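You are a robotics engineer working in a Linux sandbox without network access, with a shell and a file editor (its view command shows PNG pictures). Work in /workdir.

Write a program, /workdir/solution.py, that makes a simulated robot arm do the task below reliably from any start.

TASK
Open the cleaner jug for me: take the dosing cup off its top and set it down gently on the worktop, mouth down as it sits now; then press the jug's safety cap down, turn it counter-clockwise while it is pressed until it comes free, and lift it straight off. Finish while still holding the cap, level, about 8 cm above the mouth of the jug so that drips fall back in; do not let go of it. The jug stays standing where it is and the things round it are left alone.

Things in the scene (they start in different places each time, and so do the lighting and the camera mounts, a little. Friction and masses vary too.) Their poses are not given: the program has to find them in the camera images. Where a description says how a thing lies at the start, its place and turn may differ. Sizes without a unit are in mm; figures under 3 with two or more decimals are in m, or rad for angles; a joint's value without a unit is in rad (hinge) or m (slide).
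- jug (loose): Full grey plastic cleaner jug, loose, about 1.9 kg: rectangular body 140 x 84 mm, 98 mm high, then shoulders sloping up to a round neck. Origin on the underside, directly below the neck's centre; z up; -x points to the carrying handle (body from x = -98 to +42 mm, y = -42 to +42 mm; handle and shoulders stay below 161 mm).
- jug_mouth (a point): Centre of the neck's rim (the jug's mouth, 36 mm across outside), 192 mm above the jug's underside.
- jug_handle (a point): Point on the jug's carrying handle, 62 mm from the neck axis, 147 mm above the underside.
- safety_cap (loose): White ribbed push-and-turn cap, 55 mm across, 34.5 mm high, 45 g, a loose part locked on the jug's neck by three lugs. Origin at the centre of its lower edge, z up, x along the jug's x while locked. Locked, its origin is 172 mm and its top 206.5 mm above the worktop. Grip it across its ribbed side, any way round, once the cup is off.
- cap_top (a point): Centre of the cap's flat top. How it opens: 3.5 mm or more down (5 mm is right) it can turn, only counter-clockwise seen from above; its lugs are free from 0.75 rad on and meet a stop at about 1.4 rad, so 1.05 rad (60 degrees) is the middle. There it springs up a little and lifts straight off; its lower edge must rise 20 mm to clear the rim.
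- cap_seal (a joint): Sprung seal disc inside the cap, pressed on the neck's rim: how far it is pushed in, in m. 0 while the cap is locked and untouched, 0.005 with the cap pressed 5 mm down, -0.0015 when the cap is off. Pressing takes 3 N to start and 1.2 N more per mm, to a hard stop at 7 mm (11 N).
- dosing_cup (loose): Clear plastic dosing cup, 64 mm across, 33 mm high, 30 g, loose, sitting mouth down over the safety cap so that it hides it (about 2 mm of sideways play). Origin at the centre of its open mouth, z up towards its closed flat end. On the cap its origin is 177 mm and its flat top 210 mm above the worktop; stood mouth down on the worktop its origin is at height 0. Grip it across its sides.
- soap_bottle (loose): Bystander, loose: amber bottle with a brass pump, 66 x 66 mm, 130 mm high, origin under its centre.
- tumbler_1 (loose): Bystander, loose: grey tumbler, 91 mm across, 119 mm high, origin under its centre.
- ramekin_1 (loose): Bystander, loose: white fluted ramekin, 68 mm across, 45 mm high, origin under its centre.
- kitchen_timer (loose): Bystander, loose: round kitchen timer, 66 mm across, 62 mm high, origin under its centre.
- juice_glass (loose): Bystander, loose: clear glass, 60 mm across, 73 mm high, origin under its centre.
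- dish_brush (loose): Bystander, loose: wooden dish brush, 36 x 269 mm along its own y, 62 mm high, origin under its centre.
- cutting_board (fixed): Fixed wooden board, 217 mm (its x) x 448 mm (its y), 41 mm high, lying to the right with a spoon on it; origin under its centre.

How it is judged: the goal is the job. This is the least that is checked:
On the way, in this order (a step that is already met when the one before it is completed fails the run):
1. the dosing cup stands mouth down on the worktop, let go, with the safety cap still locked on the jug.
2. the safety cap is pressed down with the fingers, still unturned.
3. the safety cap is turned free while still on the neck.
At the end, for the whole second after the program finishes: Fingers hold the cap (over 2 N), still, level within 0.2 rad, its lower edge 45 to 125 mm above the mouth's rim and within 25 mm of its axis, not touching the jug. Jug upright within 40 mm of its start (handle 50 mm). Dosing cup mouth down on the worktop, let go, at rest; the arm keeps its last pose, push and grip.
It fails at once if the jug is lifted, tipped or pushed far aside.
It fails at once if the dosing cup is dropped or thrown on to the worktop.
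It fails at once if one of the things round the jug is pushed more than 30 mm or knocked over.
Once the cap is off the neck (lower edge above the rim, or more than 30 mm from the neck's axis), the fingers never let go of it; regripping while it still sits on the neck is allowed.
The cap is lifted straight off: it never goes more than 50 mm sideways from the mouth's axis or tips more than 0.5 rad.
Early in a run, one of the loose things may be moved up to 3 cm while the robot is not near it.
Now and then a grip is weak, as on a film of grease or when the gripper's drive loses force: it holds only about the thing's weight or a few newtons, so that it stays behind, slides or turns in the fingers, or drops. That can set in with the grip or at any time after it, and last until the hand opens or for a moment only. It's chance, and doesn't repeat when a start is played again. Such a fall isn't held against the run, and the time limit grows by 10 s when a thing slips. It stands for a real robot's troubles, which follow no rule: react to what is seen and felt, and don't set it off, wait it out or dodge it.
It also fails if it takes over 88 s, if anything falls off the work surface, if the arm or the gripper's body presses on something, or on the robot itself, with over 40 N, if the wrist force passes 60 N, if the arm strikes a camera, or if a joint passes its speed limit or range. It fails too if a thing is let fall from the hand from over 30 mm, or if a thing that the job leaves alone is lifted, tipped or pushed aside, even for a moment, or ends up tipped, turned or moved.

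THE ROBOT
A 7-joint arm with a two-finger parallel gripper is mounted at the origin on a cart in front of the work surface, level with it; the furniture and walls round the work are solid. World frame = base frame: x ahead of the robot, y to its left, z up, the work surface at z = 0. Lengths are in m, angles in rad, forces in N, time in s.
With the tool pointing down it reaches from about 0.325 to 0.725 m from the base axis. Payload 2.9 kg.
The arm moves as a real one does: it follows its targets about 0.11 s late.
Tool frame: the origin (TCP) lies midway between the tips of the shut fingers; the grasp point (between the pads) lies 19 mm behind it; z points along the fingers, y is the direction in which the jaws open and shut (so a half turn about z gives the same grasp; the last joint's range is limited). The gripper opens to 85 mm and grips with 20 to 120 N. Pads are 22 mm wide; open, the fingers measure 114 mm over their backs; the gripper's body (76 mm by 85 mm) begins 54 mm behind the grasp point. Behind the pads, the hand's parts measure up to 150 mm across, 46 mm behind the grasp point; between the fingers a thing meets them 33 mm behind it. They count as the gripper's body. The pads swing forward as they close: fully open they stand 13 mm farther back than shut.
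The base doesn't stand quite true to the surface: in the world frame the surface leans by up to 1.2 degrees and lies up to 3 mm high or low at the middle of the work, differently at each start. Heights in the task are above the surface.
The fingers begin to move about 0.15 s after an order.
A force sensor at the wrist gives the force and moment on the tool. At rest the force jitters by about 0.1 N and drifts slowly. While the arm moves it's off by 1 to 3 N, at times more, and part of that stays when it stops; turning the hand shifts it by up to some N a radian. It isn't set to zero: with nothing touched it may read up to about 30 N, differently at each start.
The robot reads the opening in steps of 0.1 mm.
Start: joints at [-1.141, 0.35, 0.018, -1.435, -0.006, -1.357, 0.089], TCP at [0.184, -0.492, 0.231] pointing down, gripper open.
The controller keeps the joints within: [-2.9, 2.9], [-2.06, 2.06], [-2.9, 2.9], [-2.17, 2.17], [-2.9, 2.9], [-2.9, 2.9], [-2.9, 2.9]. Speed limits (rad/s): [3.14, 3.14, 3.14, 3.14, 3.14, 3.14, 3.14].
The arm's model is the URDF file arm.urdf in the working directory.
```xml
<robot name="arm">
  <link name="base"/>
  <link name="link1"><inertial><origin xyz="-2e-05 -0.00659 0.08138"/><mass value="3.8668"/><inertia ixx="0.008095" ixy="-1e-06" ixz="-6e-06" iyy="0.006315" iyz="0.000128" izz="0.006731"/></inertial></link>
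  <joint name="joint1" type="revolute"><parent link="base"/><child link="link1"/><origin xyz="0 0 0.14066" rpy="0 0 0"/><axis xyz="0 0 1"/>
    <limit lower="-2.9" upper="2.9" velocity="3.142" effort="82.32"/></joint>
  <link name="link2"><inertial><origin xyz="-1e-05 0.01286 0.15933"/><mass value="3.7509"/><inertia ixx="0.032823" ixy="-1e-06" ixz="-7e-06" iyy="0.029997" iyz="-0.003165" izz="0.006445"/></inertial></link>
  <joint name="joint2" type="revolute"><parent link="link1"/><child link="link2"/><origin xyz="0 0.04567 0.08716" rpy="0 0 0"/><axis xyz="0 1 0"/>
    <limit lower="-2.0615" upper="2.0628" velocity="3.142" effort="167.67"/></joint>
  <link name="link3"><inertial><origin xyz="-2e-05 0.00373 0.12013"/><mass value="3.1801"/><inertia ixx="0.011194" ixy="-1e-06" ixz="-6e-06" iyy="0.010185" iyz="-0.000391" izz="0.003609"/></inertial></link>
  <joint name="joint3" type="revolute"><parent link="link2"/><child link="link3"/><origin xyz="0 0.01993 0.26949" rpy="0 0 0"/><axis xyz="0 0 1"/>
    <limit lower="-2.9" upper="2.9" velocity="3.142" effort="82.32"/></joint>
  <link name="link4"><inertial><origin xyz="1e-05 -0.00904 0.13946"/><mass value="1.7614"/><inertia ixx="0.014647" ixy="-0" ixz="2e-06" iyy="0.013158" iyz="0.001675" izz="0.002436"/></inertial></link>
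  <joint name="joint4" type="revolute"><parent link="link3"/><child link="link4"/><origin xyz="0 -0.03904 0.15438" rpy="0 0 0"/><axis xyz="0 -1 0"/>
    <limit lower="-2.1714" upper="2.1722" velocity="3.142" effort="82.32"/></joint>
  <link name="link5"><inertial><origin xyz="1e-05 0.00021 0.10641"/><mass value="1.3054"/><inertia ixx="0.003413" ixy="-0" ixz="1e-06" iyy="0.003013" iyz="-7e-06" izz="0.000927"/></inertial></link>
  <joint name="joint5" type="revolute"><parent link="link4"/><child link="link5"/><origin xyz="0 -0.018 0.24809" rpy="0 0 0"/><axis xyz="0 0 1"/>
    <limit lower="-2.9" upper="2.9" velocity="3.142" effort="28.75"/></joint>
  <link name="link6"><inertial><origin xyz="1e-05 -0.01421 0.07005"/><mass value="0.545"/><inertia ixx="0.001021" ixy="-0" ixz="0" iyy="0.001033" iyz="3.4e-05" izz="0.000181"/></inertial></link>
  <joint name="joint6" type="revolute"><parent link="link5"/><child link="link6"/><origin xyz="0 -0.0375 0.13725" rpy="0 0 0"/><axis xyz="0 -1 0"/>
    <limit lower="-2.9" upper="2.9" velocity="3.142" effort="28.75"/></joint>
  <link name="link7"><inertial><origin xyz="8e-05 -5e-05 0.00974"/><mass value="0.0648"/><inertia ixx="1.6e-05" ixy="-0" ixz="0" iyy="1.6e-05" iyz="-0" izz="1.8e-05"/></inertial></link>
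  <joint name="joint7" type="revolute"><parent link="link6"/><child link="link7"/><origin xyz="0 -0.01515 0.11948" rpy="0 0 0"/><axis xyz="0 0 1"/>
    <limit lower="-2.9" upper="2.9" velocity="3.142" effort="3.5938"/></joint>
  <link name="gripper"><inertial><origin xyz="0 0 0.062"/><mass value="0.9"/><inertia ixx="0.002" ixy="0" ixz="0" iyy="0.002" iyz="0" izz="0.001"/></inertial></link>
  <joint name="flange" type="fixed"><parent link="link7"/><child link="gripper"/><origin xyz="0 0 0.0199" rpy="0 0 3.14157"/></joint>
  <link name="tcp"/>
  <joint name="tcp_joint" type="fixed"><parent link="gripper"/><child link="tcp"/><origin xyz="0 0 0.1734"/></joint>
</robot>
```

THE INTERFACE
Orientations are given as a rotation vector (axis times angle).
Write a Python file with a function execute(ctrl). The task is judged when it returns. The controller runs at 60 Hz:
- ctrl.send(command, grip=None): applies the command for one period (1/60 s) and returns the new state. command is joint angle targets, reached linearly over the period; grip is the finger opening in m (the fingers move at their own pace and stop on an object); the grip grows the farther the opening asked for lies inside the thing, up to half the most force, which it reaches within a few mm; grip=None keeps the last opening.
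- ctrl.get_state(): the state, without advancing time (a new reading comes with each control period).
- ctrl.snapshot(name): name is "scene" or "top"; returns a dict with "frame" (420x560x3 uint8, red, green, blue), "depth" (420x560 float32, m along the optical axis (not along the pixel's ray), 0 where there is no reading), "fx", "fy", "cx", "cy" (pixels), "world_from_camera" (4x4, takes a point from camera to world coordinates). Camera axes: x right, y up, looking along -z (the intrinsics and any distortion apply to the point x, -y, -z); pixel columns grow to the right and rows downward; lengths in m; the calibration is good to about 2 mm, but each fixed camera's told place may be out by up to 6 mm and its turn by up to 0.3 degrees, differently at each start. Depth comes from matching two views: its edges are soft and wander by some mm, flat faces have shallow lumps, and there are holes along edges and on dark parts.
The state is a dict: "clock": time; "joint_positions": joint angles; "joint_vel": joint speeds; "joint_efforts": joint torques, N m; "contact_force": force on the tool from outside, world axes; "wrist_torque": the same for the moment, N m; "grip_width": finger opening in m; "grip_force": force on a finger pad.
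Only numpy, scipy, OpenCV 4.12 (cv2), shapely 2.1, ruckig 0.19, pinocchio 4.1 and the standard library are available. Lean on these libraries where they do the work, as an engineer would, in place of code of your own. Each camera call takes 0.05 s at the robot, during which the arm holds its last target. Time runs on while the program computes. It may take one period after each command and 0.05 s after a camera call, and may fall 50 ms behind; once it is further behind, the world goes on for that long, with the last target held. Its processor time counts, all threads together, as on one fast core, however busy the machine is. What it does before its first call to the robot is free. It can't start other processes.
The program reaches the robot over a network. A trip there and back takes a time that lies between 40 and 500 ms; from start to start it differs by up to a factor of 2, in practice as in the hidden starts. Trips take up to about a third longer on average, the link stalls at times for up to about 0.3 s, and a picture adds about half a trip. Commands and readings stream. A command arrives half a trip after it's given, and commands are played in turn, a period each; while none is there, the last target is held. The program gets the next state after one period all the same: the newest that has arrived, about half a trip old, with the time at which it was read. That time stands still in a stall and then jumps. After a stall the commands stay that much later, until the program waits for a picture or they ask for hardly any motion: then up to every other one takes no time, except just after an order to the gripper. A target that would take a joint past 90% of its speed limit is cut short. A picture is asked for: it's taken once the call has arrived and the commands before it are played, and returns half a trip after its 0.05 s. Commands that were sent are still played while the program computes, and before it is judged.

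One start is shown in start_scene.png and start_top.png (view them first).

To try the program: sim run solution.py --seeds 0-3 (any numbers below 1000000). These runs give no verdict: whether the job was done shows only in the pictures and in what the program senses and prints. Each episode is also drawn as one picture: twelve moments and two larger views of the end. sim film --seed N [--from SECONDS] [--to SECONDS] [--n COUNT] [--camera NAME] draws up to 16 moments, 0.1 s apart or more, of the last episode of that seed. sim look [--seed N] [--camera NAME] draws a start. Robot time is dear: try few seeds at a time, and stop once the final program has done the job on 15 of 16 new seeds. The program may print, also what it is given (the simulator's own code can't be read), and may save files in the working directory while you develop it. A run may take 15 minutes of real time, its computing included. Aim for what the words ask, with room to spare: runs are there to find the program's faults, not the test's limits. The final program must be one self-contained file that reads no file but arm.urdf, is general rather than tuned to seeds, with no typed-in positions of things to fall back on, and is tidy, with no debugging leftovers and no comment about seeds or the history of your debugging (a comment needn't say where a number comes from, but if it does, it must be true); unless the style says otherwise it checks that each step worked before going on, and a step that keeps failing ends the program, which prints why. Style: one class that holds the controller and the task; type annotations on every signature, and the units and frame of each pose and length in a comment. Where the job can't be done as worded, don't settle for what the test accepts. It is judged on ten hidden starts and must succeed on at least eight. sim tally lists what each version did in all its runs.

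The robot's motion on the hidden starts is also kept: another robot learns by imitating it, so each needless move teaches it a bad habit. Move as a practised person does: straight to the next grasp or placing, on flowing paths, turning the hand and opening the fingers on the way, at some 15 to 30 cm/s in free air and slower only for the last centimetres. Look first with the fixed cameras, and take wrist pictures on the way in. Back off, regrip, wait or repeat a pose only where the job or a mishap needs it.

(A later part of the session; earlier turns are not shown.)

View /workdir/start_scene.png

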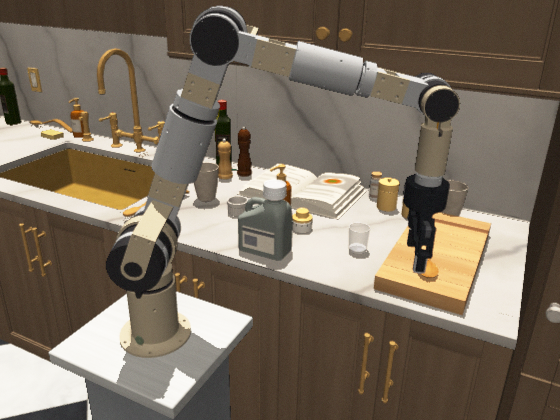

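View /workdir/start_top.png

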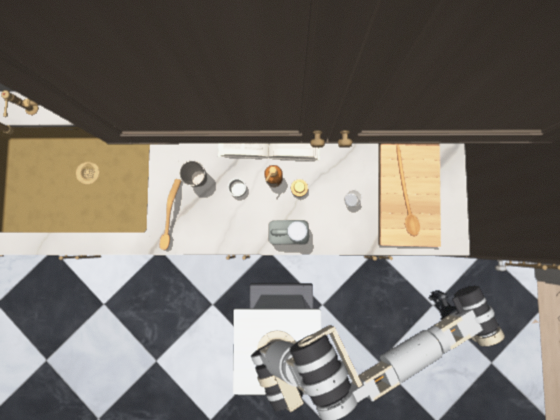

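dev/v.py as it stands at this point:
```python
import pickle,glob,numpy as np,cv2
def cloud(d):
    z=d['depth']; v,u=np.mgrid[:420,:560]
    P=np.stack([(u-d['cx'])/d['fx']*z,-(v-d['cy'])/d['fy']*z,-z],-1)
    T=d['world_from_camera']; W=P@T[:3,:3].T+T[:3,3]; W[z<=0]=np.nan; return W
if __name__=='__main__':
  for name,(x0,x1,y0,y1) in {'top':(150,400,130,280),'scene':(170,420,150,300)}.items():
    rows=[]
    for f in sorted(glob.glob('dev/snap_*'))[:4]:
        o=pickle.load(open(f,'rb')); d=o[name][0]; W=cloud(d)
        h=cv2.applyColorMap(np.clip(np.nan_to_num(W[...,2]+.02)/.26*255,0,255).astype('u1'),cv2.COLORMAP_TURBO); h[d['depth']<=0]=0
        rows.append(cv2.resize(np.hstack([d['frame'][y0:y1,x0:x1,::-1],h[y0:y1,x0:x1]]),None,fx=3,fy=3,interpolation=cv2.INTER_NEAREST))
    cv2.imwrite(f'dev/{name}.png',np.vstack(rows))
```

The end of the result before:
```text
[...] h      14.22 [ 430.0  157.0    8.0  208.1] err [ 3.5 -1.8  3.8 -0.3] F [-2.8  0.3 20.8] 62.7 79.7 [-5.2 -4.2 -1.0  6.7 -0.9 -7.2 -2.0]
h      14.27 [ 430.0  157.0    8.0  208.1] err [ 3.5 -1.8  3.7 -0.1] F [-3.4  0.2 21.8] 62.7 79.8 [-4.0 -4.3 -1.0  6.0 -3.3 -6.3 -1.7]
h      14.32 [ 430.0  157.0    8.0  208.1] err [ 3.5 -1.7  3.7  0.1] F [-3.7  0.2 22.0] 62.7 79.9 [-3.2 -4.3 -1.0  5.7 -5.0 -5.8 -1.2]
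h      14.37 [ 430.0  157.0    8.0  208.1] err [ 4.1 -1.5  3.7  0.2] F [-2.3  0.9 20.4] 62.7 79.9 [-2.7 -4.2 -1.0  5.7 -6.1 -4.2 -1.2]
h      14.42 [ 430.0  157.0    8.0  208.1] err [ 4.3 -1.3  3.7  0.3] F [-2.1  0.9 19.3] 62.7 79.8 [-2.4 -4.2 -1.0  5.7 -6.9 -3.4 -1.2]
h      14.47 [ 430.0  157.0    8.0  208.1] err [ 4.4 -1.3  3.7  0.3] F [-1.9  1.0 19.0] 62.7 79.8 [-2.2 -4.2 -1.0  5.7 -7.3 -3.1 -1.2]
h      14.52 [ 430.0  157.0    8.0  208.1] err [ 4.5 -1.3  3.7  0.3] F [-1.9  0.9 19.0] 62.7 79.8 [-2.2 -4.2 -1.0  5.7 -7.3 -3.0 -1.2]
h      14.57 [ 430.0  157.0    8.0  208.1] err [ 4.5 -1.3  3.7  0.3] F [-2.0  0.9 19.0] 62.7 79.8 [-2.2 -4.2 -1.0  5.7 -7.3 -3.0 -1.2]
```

```bash
cd /workdir; cat > solution.py <<'E'
"""Open the cleaner jug: dosing cup off and down, safety cap pressed, turned and lifted.

Units are m, rad, N and s. Points and poses are in the worktop frame unless a comment says
otherwise: the base frame, leaned and raised so that the worktop is the plane z = 0.
A hand pose is (x, y, z, heading) of the TCP with the fingers pointing straight down;
the heading is the direction of the line along which the jaws shut.
"""
from collections import deque
from typing import Any, Callable, Optional

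import cv2
import numpy as np
import pinocchio as pin
import ruckig
from scipy import ndimage

Array = np.ndarray
Shot = dict[str, Any]
Guard = Callable[[], bool]

DT = 1 / 60  # s, control period
UP = np.array([0.0, 0.0, 1.0, 0.0])  # unit rise of a hand pose
SPIN = np.array([0.0, 0.0, 0.0, 1.0])  # unit counter-clockwise turn of a hand pose

# Upright cylinders: (radius, lower edge, top) in m; heights above the worktop while on the jug.
CUP = (0.032, 0.177, 0.210)
CAP = (0.0275, 0.172, 0.2065)
RIM_Z = 0.192  # m above the worktop, the jug's mouth
HOLD_ABOVE_RIM = 0.080  # m from the mouth to the cap's lower edge at the end
PRESS_DEPTH = 0.005  # m, the cap's travel before it is turned
SEAL_PRELOAD = 3.0  # N
SEAL_RATE = 1200.0  # N/m
TURN = 1.08  # rad, mid-way between the lugs coming free and their stop

# The hand.
BARREL = (0.0375, 0.120, 0.165)  # m, its dark round body: radius, from and to behind the TCP
HAND_RADIUS = 0.042  # m, seen from above the hand lies within this of a line along the jaws ...
HAND_HALF_LINE = 0.040  # m, ... that reaches this far to either side of the TCP
WRIST_SIDE = 0.13  # m, how far the wrist's housing sticks out to the arm's left
WRIST_RADIUS = 0.07  # m, the housing's radius with room to spare
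OPEN = 0.085  # m between the pads
CUP_SQUEEZE = 0.0025  # m asked for inside the cup: a light grip
CAP_SQUEEZE = 0.008  # m asked for inside the cap: the firmest grip
CUP_GRASP_Z = 0.178  # m, TCP above the worktop
CAP_GRASP_Z = 0.174  # m, TCP above the worktop
HOVER_Z = 0.232  # m, TCP above the worktop; open fingers pass over the jug
CARRY_Z = 0.250  # m, TCP above the worktop; the cup clears the cap even if it has slid
SAG = 0.002  # m by which joint friction keeps the hand short of its target in slow moves

# Speeds in m/s; a turn of the hand counts as a path of TURN_ARM m per rad.
FAST, NEAR, GENTLE, CREEP = 0.28, 0.12, 0.035, 0.016
TURN_ARM = 0.18
ACCELERATION, JERK = 0.9, 7.0  # m/s^2, m/s^3
CLOSING = 0.022  # m/s of opening while the pads feel for a thing

# The part of the worktop in the arm's reach, as a grid for finding free room.
CELL = 0.004  # m
GRID_X = np.arange(0.28, 0.72, CELL)  # m
GRID_Y = np.arange(-0.44, 0.44, CELL)  # m
RAISED = 0.009  # m above the worktop, beyond the lumps in the depth images
AMPLE_ROOM = 0.040  # m round the hand, enough even if a neighbour is shifted
MIN_OUTLINE = 2.0  # least edge score of a cylinder that is really there
TRIES = 4


class JugOpener:
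    """Holds the controller, what is known of the scene, and the steps of the task."""

    def __init__(self, ctrl: Any) -> None:
        self.model = pin.buildModelFromUrdf("arm.urdf")
        self.data = self.model.createData()
        self.tcp = self.model.getFrameId("tcp")
        self.ctrl = ctrl
        self.state = ctrl.get_state()
        self.joints = np.array(self.state["joint_positions"])  # rad, last joint targets
        self.base_from_worktop = pin.SE3.Identity()
        self.goal = self.measured_pose()  # hand pose at which the running strokes will end
        self.strokes: list[dict[str, Any]] = []
        self.opening = OPEN  # m, asked of the fingers
        self.stale = 0  # periods since the last new reading
        self.forces: deque[Array] = deque(maxlen=5)  # (fx, fy, fz in N, mz in N m), base axes
        self.force_zero = np.zeros(4)

        self.axis = np.zeros(2)  # m, (x, y) of the jug's neck
        self.view = 0.0  # rad, direction in which the scene camera looks at the neck
        self.scene_shift = np.zeros(2)  # m, from where that camera puts a thing to where it is
        self.blocked = np.zeros((len(GRID_X), len(GRID_Y)), bool)  # cells with things on them
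        self.beyond_edge = np.zeros_like(self.blocked)  # cells off the worktop
        self.cupboard_x = 0.0  # m, front of what hangs over the worktop

    # ------------------------------------------------------------------ task

    def run(self) -> None:
        self.survey()
        self.remove_cup()
        self.remove_cap()

    def remove_cup(self) -> None:
        """Take the cup off the jug and stand it on the worktop."""
        heading = self.view + np.pi / 2  # jaws across the view, where the camera is most exact
        for attempt in range(TRIES):
            self.hover(heading)
            on_jug = self.sight_neck()
            if on_jug is CAP and attempt > 0:
                self.check_cup_stands()
                return
            if on_jug is not CUP:
                raise RuntimeError("the cup is not to be seen on the jug")
            if self.grasp(CUP, CUP_GRASP_Z, CUP_SQUEEZE) and self.carry_cup():
                return
            print("The cup did not stay in the grip; looking again.")
        raise RuntimeError("the cup keeps slipping from the grip")

    def carry_cup(self) -> bool:
        """Carry the gripped cup to free room and set it down. True if it was felt to stand."""
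        down_z = self.measured_pose()[2] - CUP[1]  # m, TCP height with the cup on the worktop
        self.map_things(self.look("top"), add=True)
        spot = self.free_spot()
        landing = np.array([spot[0], spot[1], down_z, spot[2]])
        firm = self.state["grip_force"]

        def lost() -> bool:
            return self.state["grip_force"] < 1.0 and self.state["grip_width"] < self.opening + 0.0008

        if not self.move(self.at_height(CARRY_Z), FAST, blend=0.02, stop=lost):
            return False
        if not self.move(self.at_height(CARRY_Z, landing), FAST, blend=0.035, stop=lost):
            return False
        if not self.move(landing + 0.026 * UP, FAST, blend=0.003, stop=lost):
            return False

        self.wait_for(lambda: True, 0.0)
        recent: deque[float] = deque(maxlen=20)

        def landed() -> bool:
            recent.append(self.force()[2])
            return recent[-1] - np.median(recent) > 3.0 or recent[-1] > 6.0

        if self.move(landing + 0.002 * UP, GENTLE, blend=0.001, stop=landed):
            self.move(landing - 0.008 * UP, CREEP * 0.7, stop=landed)
        touch = self.measured_pose()[2] - down_z
        stands = landed() and abs(touch) < 0.004 and self.state["grip_force"] > firm / 2
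        self.release()
        if not stands:
            self.hover(self.view)
            self.check_cup_stands()
        return True

    def remove_cap(self) -> None:
        """Press the cap, turn it free and hold it over the mouth."""
        turned = 0.0  # rad the cap is believed to have been turned
        on_cap = False  # whether the open fingers are already round the cap
        for _ in range(TRIES + 1):
            if not on_cap:
                self.hover(self.view)  # jaws along the view, where touch must stand in for sight
                if self.sight_neck() is not CAP:
                    raise RuntimeError("the bare cap is not to be seen on the jug")
            on_cap = self.grasp(CAP, CAP_GRASP_Z, CAP_SQUEEZE)
            seat = self.measured_pose()  # hand pose with the cap at rest on the neck
            good = on_cap
            if good and turned < TURN - 0.15:
                good = self.press_cap(seat)
                if good:
                    angle, good = self.turn_cap(TURN - turned)
                    turned += angle
            if good:
                outcome = self.lift_cap(seat)
                if outcome == "held":
                    return
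                print(f"The cap is {outcome}.")
                on_cap = outcome != "lost"
                turned = 0.0 if outcome == "locked" else turned
            print("Taking a new grip on the cap.")
            self.release()
            if on_cap and self.goal[3] > self.view + 2.0:
                self.move(np.r_[self.goal[:3], self.view], FAST)
        raise RuntimeError("the cap would not come off")

    def press_cap(self, seat: Array) -> bool:
        """Press the gripped cap down from the hand pose seat. True if its spring is felt."""
        wanted = SEAL_PRELOAD + SEAL_RATE * PRESS_DEPTH  # N
        target = np.r_[self.axis, seat[2] - PRESS_DEPTH - SAG, self.goal[3]]
        for _ in range(TRIES):
            self.move(target, GENTLE * 0.6)
            self.settle()
            depth = seat[2] - self.measured_pose()[2]
            short = max(PRESS_DEPTH - depth, (wanted - self.force()[2]) / SEAL_RATE)
            short = min(short, PRESS_DEPTH + 0.0025 - depth)
            if short < 0.0009:
                break
            target = self.goal - 1.2 * short * UP
        return depth > PRESS_DEPTH - 0.001 and self.force()[2] > wanted - 2.5

    def turn_cap(self, angle: float) -> tuple[float, bool]:
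        """Turn the pressed cap by angle (rad). Returns the turn made and whether the grip held."""
        start, push, twist = self.measured_pose()[3], self.force()[2], self.force()[3]

        def slipped() -> bool:
            return self.force()[2] < 0.5 * push or not self.gripping()

        def hindered() -> bool:
            return slipped() or twist - self.force()[3] > 0.4

        def made() -> float:
            return self.measured_pose()[3] - start

        if self.move(self.goal + angle * SPIN, 0.9 * TURN_ARM, stop=hindered):
            self.wait_for(lambda: hindered() or made() > angle - 0.06, 0.8)
        if hindered() and not slipped():  # at the lugs' stop: ease off it
            self.move(np.r_[self.goal[:3], start + made() - 0.25], 0.9 * TURN_ARM)
            return angle, True
        return made(), not slipped()

    def lift_cap(self, seat: Array) -> str:
        """Lift the cap from the hand pose seat: "held", "locked", "lost" or "put back"."""
        seat = np.r_[self.goal[:2], seat[2], self.goal[3]]
        rise = RIM_Z + HOLD_ABOVE_RIM - CAP[1]  # m

        def trouble() -> bool:
            return self.force()[2] < -5.0 or not self.gripping()

        if (self.move(seat + 0.010 * UP, CREEP, blend=0.001, stop=trouble)
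                and self.move(seat + rise * UP, NEAR, stop=trouble)):
            self.wait_for(lambda: trouble() or self.arrived(0.001), 1.0)
            if not trouble():
                slide = self.cap_slide()
                self.wait(0.1)
                if slide < 0.008 and self.gripping():
                    return "held"
        if self.force()[2] < -5.0:
            self.move(seat - SAG * UP, GENTLE * 2)
            return "locked"
        if self.state["grip_width"] < 2 * CAP[0] - 0.004:
            return "lost"
        self.move(self.at_height(min(self.goal[2], seat[2] + 0.05)), NEAR, blend=0.002)
        self.move(seat, GENTLE, stop=lambda: self.force()[2] > 6.0)
        self.settle()
        return "put back"

    # ------------------------------------------------------------------ grasping

    def hover(self, heading: float) -> None:
        """Bring the open hand to rest over the jug, rising clear of things first."""
        self.opening = OPEN
        if self.goal[2] < HOVER_Z - 0.01:
            near_jug = self.goal[2] > CAP[1] - 0.02
            self.move(self.at_height(HOVER_Z), FAST, blend=0.01 if near_jug else 0.04)
        self.move(np.r_[self.axis, HOVER_Z, heading], FAST)
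        self.wait(0.1)

    def grasp(self, thing: tuple[float, ...], height: float, squeeze: float) -> bool:
        """Go down to height (m, TCP) round the thing on the neck and grip it, centring by touch."""
        width = 2 * thing[0]  # m
        target = np.r_[self.axis, height, self.goal[3]]
        jaw = np.array([np.cos(target[3]), np.sin(target[3])])
        self.wait(3 * DT)
        self.zero_force()
        if np.linalg.norm(target[:2] - self.goal[:2]) > 0.004:
            self.move(self.at_height(self.goal[2], target), NEAR, blend=0.003)
        if not self.move(target, NEAR * 0.7, stop=lambda: self.force()[2] > 6.0):
            return False
        self.opening = min(OPEN, width + 0.022)
        self.wait_for(lambda: self.arrived(0.0012), 0.8)
        self.zero_force()

        # The pad that touches first draws the hand its way; the gap left says how far to follow.
        start = self.measured_pose()[:2]
        while self.state["grip_width"] > width + 0.002 and self.opening > width - squeeze:
            if self.stale < 4:
                self.opening -= CLOSING * DT
            self.tick()
            drawn = (self.measured_pose()[:2] - target[:2]) @ jaw
            drawn = min(drawn, (self.measured_pose()[:2] - start) @ jaw, key=abs)
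            felt = self.force()[:2] @ jaw
            if abs(drawn) > 0.0012 or abs(felt) > 1.2:
                side = np.sign(felt if abs(felt) > 1.2 else drawn)
                gap = max(self.state["grip_width"] - width, 0.0) / 2
                offset = (self.measured_pose()[:2] - target[:2]) @ jaw + side * gap
                self.move(target + np.r_[offset * jaw, 0.0, 0.0], GENTLE)
                break
        self.opening = width - squeeze
        if not self.wait_for(self.gripping, 1.2):
            return False
        self.wait(0.12)
        if abs(self.state["grip_width"] - width) > 0.004:
            return False
        felt_axis = self.axis + ((self.measured_pose()[:2] - self.axis) @ jaw) * jaw
        if thing is CAP:
            self.scene_shift += felt_axis - self.axis
        self.axis = felt_axis
        return self.gripping()

    def gripping(self) -> bool:
        return self.state["grip_force"] > 10.0

    def release(self) -> None:
        self.opening = OPEN
        if not self.wait_for(lambda: self.state["grip_width"] > OPEN - 0.012, 2.0):
            raise RuntimeError("the fingers do not open")

    # ------------------------------------------------------------------ seeing

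    def survey(self) -> None:
        """Find the worktop, the jug and the things round it with both fixed cameras."""
        top, scene = self.look("top"), self.look("scene")
        slope_x, slope_y, offset = (self.fit_worktop(top) + self.fit_worktop(scene)) / 2
        # The surface is known to lie near z = 0 about as well as the cameras can tell its height.
        offset -= (offset + slope_x * GRID_X.mean()) / 2
        self.base_from_worktop = pin.SE3(pin.exp3(np.array([slope_y, -slope_x, 0.0])),
                                         np.array([0.0, 0.0, offset]))
        self.goal = self.measured_pose()

        points = self.points(top)
        x, y, z = np.moveaxis(points, -1, 0)
        ahead = (x > GRID_X[0] + 0.05) & (np.abs(y) < 0.35)
        overhead = x[ahead & (z > 0.4) & (z < 0.7)]
        self.cupboard_x = np.percentile(overhead, 1) if len(overhead) > 100 else GRID_X[-1]
        lid = ndimage.binary_opening(ahead & (np.abs(z - CUP[2]) < 0.022), np.ones((5, 5)))
        labels, count = ndimage.label(lid)
        if count == 0:
            raise RuntimeError("the jug is not to be seen")
        largest = labels == 1 + np.argmax(np.bincount(labels[lid])[1:])
        self.axis, score = self.find_on_neck(top, np.median(points[largest], axis=0)[:2], CUP, 5)
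        seen, scene_score = self.find_on_neck(scene, self.axis, CUP, 9)
        if min(score, scene_score) < MIN_OUTLINE:
            raise RuntimeError("the cup is not to be seen on the jug")
        self.scene_shift = self.axis - seen
        sight = self.axis - self.camera_pose(scene).translation[:2]
        self.view = np.arctan2(sight[1], sight[0])
        self.map_things(top, add=False)

    def sight_neck(self) -> Optional[tuple[float, ...]]:
        """From the hovering hand: tell what is on the neck (CUP, CAP or None) and update its axis.

        The hand is in the same picture, which takes out the camera's error across the view.
        """
        shot = self.look("scene")
        across = np.array([-np.sin(self.view), np.cos(self.view)])
        hand = self.measured_pose()[:3]
        radius, low, high = BARREL
        centre = hand + [0.0, 0.0, (low + high) / 2]
        edges = self.sides(shot, hand[:2], (radius, hand[2] + low, hand[2] + high))
        shift, score = self.match(shot, edges, (6, 0))
        if score > MIN_OUTLINE:
            error = self.on_level(shot, self.project(shot, centre) + shift, centre[2]) - hand[:2]
            self.scene_shift -= ((self.scene_shift + error) @ across) * across

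        fits = [(*self.find_on_neck(shot, self.axis - self.scene_shift, thing, 14), thing)
                for thing in (CUP, CAP)]
        seen, score, thing = max(fits, key=lambda fit: fit[1])
        if score < MIN_OUTLINE:
            return None
        moved = seen + self.scene_shift - self.axis
        along = moved - (moved @ across) * across
        if thing is CAP or np.linalg.norm(moved) < 0.005:  # too slight along the view to be told
            moved -= along
        self.axis = self.axis + moved
        return thing

    def cap_slide(self) -> float:
        """How far (m) the lifted cap hangs below where it was gripped."""
        shot = self.look("scene")
        rise = self.measured_pose()[2] - CAP_GRASP_Z
        place = self.axis - self.scene_shift
        edges = self.outline(shot, place, (CAP[0], CAP[1] + rise, CAP[2] + rise))
        shift, _ = self.match(shot, edges, (2, 11))
        centre = np.r_[place, CAP[2] + rise]
        rows_per_m = (self.project(shot, centre - [0.0, 0.0, 0.01]) - self.project(shot, centre))[1] / 0.01
        return shift[1] / rows_per_m

    def check_cup_stands(self) -> None:
        raise RuntimeError("todo")

    def map_things(self, top: Shot, add: bool) -> None:
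        """Mark the cells that things stand on or hide, afresh or adding to those already marked."""
        points = self.points(top)
        heights = points[..., 2]
        level = heights[np.abs(heights) < 0.02]
        heights = heights - np.median(level)
        raised = (heights > RAISED) & ~ndimage.maximum_filter(heights > CAP[1], 13)
        cells = np.round((points[raised][:, :2] - [GRID_X[0], GRID_Y[0]]) / CELL).astype(int)
        cells = cells[np.all((cells >= 0) & (cells < self.blocked.shape), axis=1)]
        if not add:
            grid = np.stack([*np.meshgrid(GRID_X, GRID_Y, indexing="ij"), np.zeros(self.blocked.shape)], -1)
            columns, rows = np.moveaxis(np.round(self.project(top, grid)).astype(int), -1, 0)
            self.beyond_edge = ndimage.maximum_filter(heights < -0.04, 9)[rows, columns]
            self.blocked = ~(heights[rows, columns] < RAISED) & ~self.beyond_edge
        self.blocked[cells[:, 0], cells[:, 1]] = True

    def free_spot(self) -> Array:
        """(x, y, heading) for setting the cup down: near the jug, with room for the hand."""
        x, y = np.meshgrid(GRID_X, GRID_Y, indexing="ij")
        room = ndimage.distance_transform_edt(~self.blocked) * CELL
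        reach = np.hypot(x, y)
        wrist_x = x + WRIST_SIDE * np.maximum(-y / reach, 0.0) + WRIST_RADIUS
        inside = ndimage.distance_transform_edt(~self.beyond_edge) * CELL
        allowed = (inside > CUP[0] + 0.02) & (reach > 0.38) & (reach < 0.62) & (wrist_x < self.cupboard_x)
        way = np.hypot(x - self.axis[0], y - self.axis[1]) - np.minimum(inside, 0.09)
        best, best_cost = None, np.inf
        for heading in self.view + np.linspace(0.0, np.pi / 2, 5):
            end = np.round(HAND_HALF_LINE / CELL * np.array([np.cos(heading), np.sin(heading)])).astype(int)
            gap = np.minimum.reduce([np.roll(room, k * end, (0, 1)) for k in (-1, 0, 1)]) - HAND_RADIUS
            cost = np.where(allowed & (gap > 0.008), way + 15 * np.maximum(AMPLE_ROOM - gap, 0.0), np.inf)
            cell = np.unravel_index(np.argmin(cost), cost.shape)
            if cost[cell] < best_cost:
                best, best_cost = np.array([x[cell], y[cell], heading]), cost[cell]
        if best is None:
            raise RuntimeError("there is no room on the worktop for the cup")
        return best

    def fit_worktop(self, shot: Shot) -> Array:
        """(a, b, c) of the worktop's plane z = a x + b y + c (m), before the frame is leaned."""
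        points = self.points(shot)[::2, ::2].reshape(-1, 3)
        x, y, z = points.T
        points = points[(x > GRID_X[0]) & (x < GRID_X[-1]) & (np.abs(y) < GRID_Y[-1]) & (np.abs(z) < 0.02)]
        if len(points) < 200:
            raise RuntimeError("the worktop is not to be seen")
        terms = np.c_[points[:, :2], np.ones(len(points))]
        keep = np.ones(len(points), bool)
        for band in (0.010, 0.006, 0.005, 0.005):
            plane = np.linalg.lstsq(terms[keep], points[keep, 2], rcond=None)[0]
            keep = np.abs(points[:, 2] - terms @ plane) < band
        return plane

    def find_on_neck(self, shot: Shot, guess: Array, thing: tuple[float, ...], reach: int) -> tuple[Array, float]:
        """(x, y) and edge score of the cup or cap, sought within reach pixels of guess (x, y)."""
        edges = self.outline(shot, guess, thing)
        shift, score = self.match(shot, edges, (reach, min(reach, 8)))
        pixel = self.project(shot, np.r_[guess, thing[2]]) + shift
        return self.on_level(shot, pixel, thing[2]), score

    def outline(self, shot: Shot, place: Array, cylinder: tuple[float, ...]) -> Array:
        """Rows of (point, direction) along the edges the camera sees of a cylinder at place (x, y)."""
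        radius, low, high = cylinder
        towards = self.camera_pose(shot).translation - np.r_[place, high]
        angles = np.arctan2(towards[1], towards[0]) + np.linspace(-np.pi, np.pi, 48, endpoint=False)
        out = np.c_[np.cos(angles), np.sin(angles), np.zeros_like(angles)]
        round_about = np.cross([0.0, 0.0, 1.0], out)
        lid = np.c_[np.r_[place, high] + radius * out, round_about]
        if towards[2] > np.linalg.norm(towards[:2]):
            return lid
        foot = np.c_[np.r_[place, low - (CUP[1] - CAP[1]) * (cylinder is CUP)] + CAP[0] * out, round_about]
        return np.vstack([lid, foot[out @ towards > 0.0], self.sides(shot, place, cylinder)])

    def sides(self, shot: Shot, place: Array, cylinder: tuple[float, ...]) -> Array:
        """Rows of (point, direction) along the two upright edges of a cylinder at place (x, y)."""
        radius, low, high = cylinder
        towards = self.camera_pose(shot).translation[:2] - place
        across = radius * np.array([-towards[1], towards[0]]) / np.linalg.norm(towards)
        return np.array([[*(place + side * across), z, 0.0, 0.0, 1.0]
                         for side in (-1, 1) for z in np.linspace(low, high, 16)])

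    def match(self, shot: Shot, edges: Array, reach: tuple[int, int]) -> tuple[Array, float]:
        """Shift (columns, rows), within reach, that lays edges best on the picture's, and its score."""
        pixels = self.project(shot, edges[:, :3])
        along = self.project(shot, edges[:, :3] + 1e-3 * edges[:, 3:]) - pixels
        along /= np.linalg.norm(along, axis=1, keepdims=True)
        corner = np.maximum(pixels.min(axis=0).astype(int) - 20, 0)
        far = pixels.max(axis=0).astype(int) + 20
        patch = shot["frame"][corner[1]:far[1], corner[0]:far[0]].astype(np.float32)
        slopes = [cv2.Scharr(patch, cv2.CV_32F, *order, scale=1 / 32) for order in ((1, 0), (0, 1))]
        best = np.zeros(2)
        for step, (columns, rows) in ((1.0, reach), (0.125, 8 * np.sign(reach))):
            shifts = best + step * np.mgrid[-columns:columns + 1, -rows:rows + 1].reshape(2, -1).T
            where = (pixels - corner + shifts[:, None]).astype(np.float32)
            du, dv = (cv2.remap(slope, where, None, cv2.INTER_CUBIC) for slope in slopes)
            crossing = np.linalg.norm(du * along[:, 1:] - dv * along[:, :1], axis=-1)
            running = np.linalg.norm(du * along[:, :1] + dv * along[:, 1:], axis=-1)
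            scores = np.sqrt(np.maximum(crossing - running, 0.0)).mean(axis=1)
            best = shifts[np.argmax(scores)]
        return best, float(scores.max())

    def look(self, camera: str) -> Shot:
        shot = self.ctrl.snapshot(camera)
        self.state = self.ctrl.get_state()
        return shot

    def camera_pose(self, shot: Shot) -> pin.SE3:
        """Worktop frame from camera frame."""
        return self.base_from_worktop.inverse() * pin.SE3(np.array(shot["world_from_camera"]))

    def rays(self, shot: Shot, columns: Array, rows: Array) -> Array:
        """Worktop-frame directions through pixels, scaled to 1 m of depth."""
        local = np.stack([(columns - shot["cx"]) / shot["fx"], (shot["cy"] - rows) / shot["fy"],
                          -np.ones_like(columns)], axis=-1)
        return local @ self.camera_pose(shot).rotation.T

    def points(self, shot: Shot) -> Array:
        """The point (m) each pixel shows; NaN where there is no depth."""
        depth = cv2.medianBlur(shot["depth"], 3)
        depth[depth <= 0] = np.nan
        rows, columns = np.indices(depth.shape)
        return self.camera_pose(shot).translation + depth[..., None] * self.rays(shot, columns, rows)

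    def project(self, shot: Shot, points: Array) -> Array:
        """Pixels (column, row) of points (m)."""
        camera = self.camera_pose(shot)
        x, y, z = np.moveaxis((points - camera.translation) @ camera.rotation, -1, 0)
        return np.stack([shot["cx"] - shot["fx"] * x / z, shot["cy"] + shot["fy"] * y / z], axis=-1)

    def on_level(self, shot: Shot, pixel: Array, height: float) -> Array:
        """(x, y) in m where the ray through pixel (column, row) is at height (m)."""
        eye, ray = self.camera_pose(shot).translation, self.rays(shot, *pixel)
        return (eye + ray * (height - eye[2]) / ray[2])[:2]

    # ------------------------------------------------------------------ moving and feeling

    def move(self, goal: Array, speed: float, blend: float = 0.0, stop: Optional[Guard] = None) -> bool:
        """Make a straight stroke to the hand pose goal; False if stop cut it short.

        Returns with blend (m) still to go: the next stroke overlaps the rest, rounding the corner.
        """
        change = goal - self.goal
        length = max(np.linalg.norm(change[:3]), TURN_ARM * abs(change[3]))  # m
        if length < 1e-5:
            return True
        stroke = self.add_stroke(change / length, length, 0.0, speed)
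        while stroke["left"] > blend:
            if stop is not None and stop():
                self.brake()
                return False
            self.tick(advance=speed > GENTLE or self.stale < 4)  # never feel one's way blind
        return True

    def add_stroke(self, direction: Array, length: float, now: float, speed: float) -> dict[str, Any]:
        """Start length (m) along direction (hand pose per m), from speed now up to speed (m/s)."""
        wish, profile = ruckig.InputParameter(1), ruckig.Trajectory(1)
        wish.current_velocity, wish.target_position = [now], [length]
        wish.max_velocity, wish.max_acceleration, wish.max_jerk = [speed], [ACCELERATION], [JERK]
        ruckig.Ruckig(1).calculate(wish, profile)
        stroke = {"direction": direction, "length": length, "profile": profile, "time": 0.0, "left": length}
        self.strokes.append(stroke)
        self.goal = self.goal + length * direction
        return stroke

    def brake(self) -> None:
        """Give up the running strokes and come to rest as soon as is smooth."""
        running, self.goal, self.strokes = self.strokes, self.commanded_pose(), []
        for stroke in running:
            now = stroke["profile"].at_time(stroke["time"])[1][0]
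            if now > GENTLE:
                length = now / 2 * (now / ACCELERATION + ACCELERATION / JERK)
                self.add_stroke(stroke["direction"], length, now, now)
        while self.strokes:
            self.tick()

    def tick(self, advance: bool = True) -> None:
        """Send one period of the running strokes and take in the new readings."""
        if advance:
            for stroke in self.strokes:
                stroke["time"] += DT
                done = stroke["time"] >= stroke["profile"].duration
                stroke["left"] = 0.0 if done else stroke["length"] - stroke["profile"].at_time(stroke["time"])[0][0]
            self.strokes = [s for s in self.strokes if s["time"] < s["profile"].duration]
        self.solve_joints(self.commanded_pose())
        clock = self.state["clock"]
        self.state = self.ctrl.send(self.joints.copy(), self.opening)
        self.stale = self.stale + 1 if self.state["clock"] == clock else 0
        self.forces.append(np.r_[self.state["contact_force"], self.state["wrist_torque"][2]])

    def solve_joints(self, pose: Array) -> None:
        """Update the joint targets for a hand pose near the last; joint 3 stays, keeping the elbow up."""
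        sin, cos = np.sin(pose[3]), np.cos(pose[3])
        turn = np.array([[sin, -cos, 0.0], [-cos, -sin, 0.0], [0.0, 0.0, -1.0]])
        wanted = self.base_from_worktop * pin.SE3(turn, pose[:3])
        used = [0, 1, 3, 4, 5, 6]
        joints = self.joints.copy()
        for _ in range(2):
            jacobian = pin.computeFrameJacobian(self.model, self.data, joints, self.tcp, pin.LOCAL)
            error = pin.log6(pin.updateFramePlacement(self.model, self.data, self.tcp).actInv(wanted))
            joints[used] += np.linalg.solve(jacobian[:, used], error.vector)
        self.joints = joints

    def wait(self, seconds: float) -> None:
        for _ in range(round(seconds / DT)):
            self.tick()

    def wait_for(self, condition: Guard, seconds: float) -> bool:
        """Run on until condition holds, for at most seconds of readings."""
        end = self.state["clock"] + seconds
        while not condition() and self.state["clock"] < end:
            self.tick()
        return condition()

    def settle(self) -> None:
        """Wait until the readings show the end of the last stroke."""
        self.wait_for(lambda: False, 0.25)
        self.wait_for(lambda: np.abs(self.state["joint_vel"]).max() < 0.015, 0.4)

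    def arrived(self, tolerance: float) -> bool:
        """Whether the hand is within tolerance (m) of its goal."""
        return np.linalg.norm(self.measured_pose()[:3] - self.goal[:3]) < tolerance

    def at_height(self, height: float, pose: Optional[Array] = None) -> Array:
        """The hand pose (the present goal if none is given) with its TCP at height (m)."""
        pose = self.goal if pose is None else pose
        return np.r_[pose[:2], height, pose[3]]

    def commanded_pose(self) -> Array:
        return self.goal - sum(stroke["left"] * stroke["direction"] for stroke in self.strokes)

    def measured_pose(self) -> Array:
        """The hand pose by the joint readings, with its heading between -pi/2 and 3 pi/2."""
        pin.framesForwardKinematics(self.model, self.data, np.asarray(self.state["joint_positions"]))
        tool = self.base_from_worktop.actInv(self.data.oMf[self.tcp])
        return np.r_[tool.translation, np.pi / 2 + np.arctan2(tool.rotation[0, 1], -tool.rotation[1, 1])]

    def zero_force(self) -> None:
        self.force_zero = np.mean(self.forces, axis=0)

    def force(self) -> Array:
        """(fx, fy, fz in N, mz in N m) on the hand since the last zeroing, base axes."""
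        return np.mean(list(self.forces)[-3:], axis=0) - self.force_zero


def execute(ctrl: Any) -> None:
    try:
        JugOpener(ctrl).run()
        print("Done: the cup stands on the worktop and the cap is held over the mouth.")
    except RuntimeError as error:
        print(f"Stopped: {error}.")
E
cat > dev/off.py <<'E'
import sys,pickle,glob,time; sys.path.insert(0,'.')
import numpy as np, cv2, solution as S
np.set_printoptions(precision=4,suppress=True,linewidth=160)
class C:
    def __init__(s,st,shots): s.st=st; s.shots=shots
    def get_state(s): return s.st
    def snapshot(s,n): return s.shots[n]
if __name__=='__main__':
    ims=[]
    for f in sorted(glob.glob('dev/snap_*')):
        o=pickle.load(open(f,'rb'))
        for k in (0,1):
            j=S.JugOpener(C(o['s'],{n:o[n][k] for n in('top','scene')})); t=time.time(); j.survey(); t1=time.time(); sp=j.free_spot()
            print(j.axis,j.scene_shift,j.cupboard_x.round(3),sp,'t %.3f %.3f'%(t1-t,time.time()-t1),[round(j.find_on_neck(o[n][k],j.axis,th,9)[1],2) for n in('top','scene') for th in (S.CUP,S.CAP)])
        im=np.dstack([j.blocked*255,j.beyond_edge*255,j.blocked*255]).astype('u1').copy()
        c=(sp[:2]-[S.GRID_X[0],S.GRID_Y[0]])/S.CELL; e=10*np.array([np.cos(sp[2]),np.sin(sp[2])])
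        cv2.line(im,tuple((c-e)[::-1].astype(int).tolist()),tuple((c+e)[::-1].astype(int).tolist()),(0,128,255),21)
        ims.append(cv2.resize(im[::-1,::-1],None,fx=3,fy=3,interpolation=0))
    cv2.imwrite('dev/z.png',np.vstack([np.hstack(ims[:2]),np.hstack(ims[2:4])]))
    L,P=pickle.load(open('dev/exp1_16.pkl','rb'))
    c=C(P[0][3],{'scene':P[0][1],'top':P[0][2]}); j=S.JugOpener(c); j.survey(); print(j.axis,j.scene_shift,j.base_from_worktop.translation)
    for i in (1,6):
        c.st=P[i][3]; c.shots={'scene':P[i][1]}; t=time.time(); print(j.sight_neck(), j.axis, j.scene_shift,time.time()-t, [round(j.find_on_neck(P[i][1],j.axis,th,9)[1],2) for th in (S.CUP,S.CAP)])
    for i in (3,7): j.state=P[i][3]; print('touch',j.measured_pose())
E
python3 dev/off.py
```

View /workdir/dev/z.png

```text
[0.4383 0.043 ] [-0.0039 -0.0002] 0.628 [0.5    0.2    2.1245] t 0.097 0.006 [8.74, 5.74, 6.6, 6.27]
[0.438  0.0427] [-0.0047 -0.0007] 0.628 [0.468  0.22   0.9467] t 0.091 0.008 [8.76, 5.73, 6.63, 6.26]
[ 0.5232 -0.0737] [ 0.0058 -0.0042] 0.623 [0.488  0.1    2.0159] t 0.126 0.012 [7.95, 5.98, 4.93, 4.66]
[ 0.5237 -0.0736] [ 0.0064 -0.0035] 0.625 [0.46   0.048  0.4454] t 0.117 0.009 [7.94, 6.02, 4.94, 4.67]
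[0.5092 0.0186] [-0.0115  0.0036] 0.618 [ 0.44   -0.132   1.6839] t 0.128 0.007 [8.17, 6.32, 5.92, 5.51]
[0.5092 0.019 ] [-0.0115  0.0035] 0.618 [ 0.44   -0.132   2.0765] t 0.099 0.005 [8.17, 6.33, 5.91, 5.48]
[ 0.5216 -0.0944] [ 0.0093 -0.0018] 0.627 [ 0.456  -0.236   2.0036] t 0.085 0.004 [7.73, 6.38, 4.43, 4.07]
[ 0.522  -0.0943] [ 0.0093 -0.0019] 0.628 [ 0.456  -0.236   2.0033] t 0.087 0.004 [7.72, 6.38, 4.48, 4.16]
[0.5093 0.0186] [-0.0104  0.0037] [0.     0.     0.0051]
(0.032, 0.177, 0.21) [0.5132 0.0109] [-0.0062 -0.0038] 0.04213547706604004 [5.79, 5.49]
(0.0275, 0.172, 0.2065) [0.5123 0.0125] [-0.0064 -0.0035] 0.04338216781616211 [3.77, 5.51]
touch [0.509  0.0128 0.1814 2.079 ]
touch [0.5092 0.0183 0.1794 0.5127]
```

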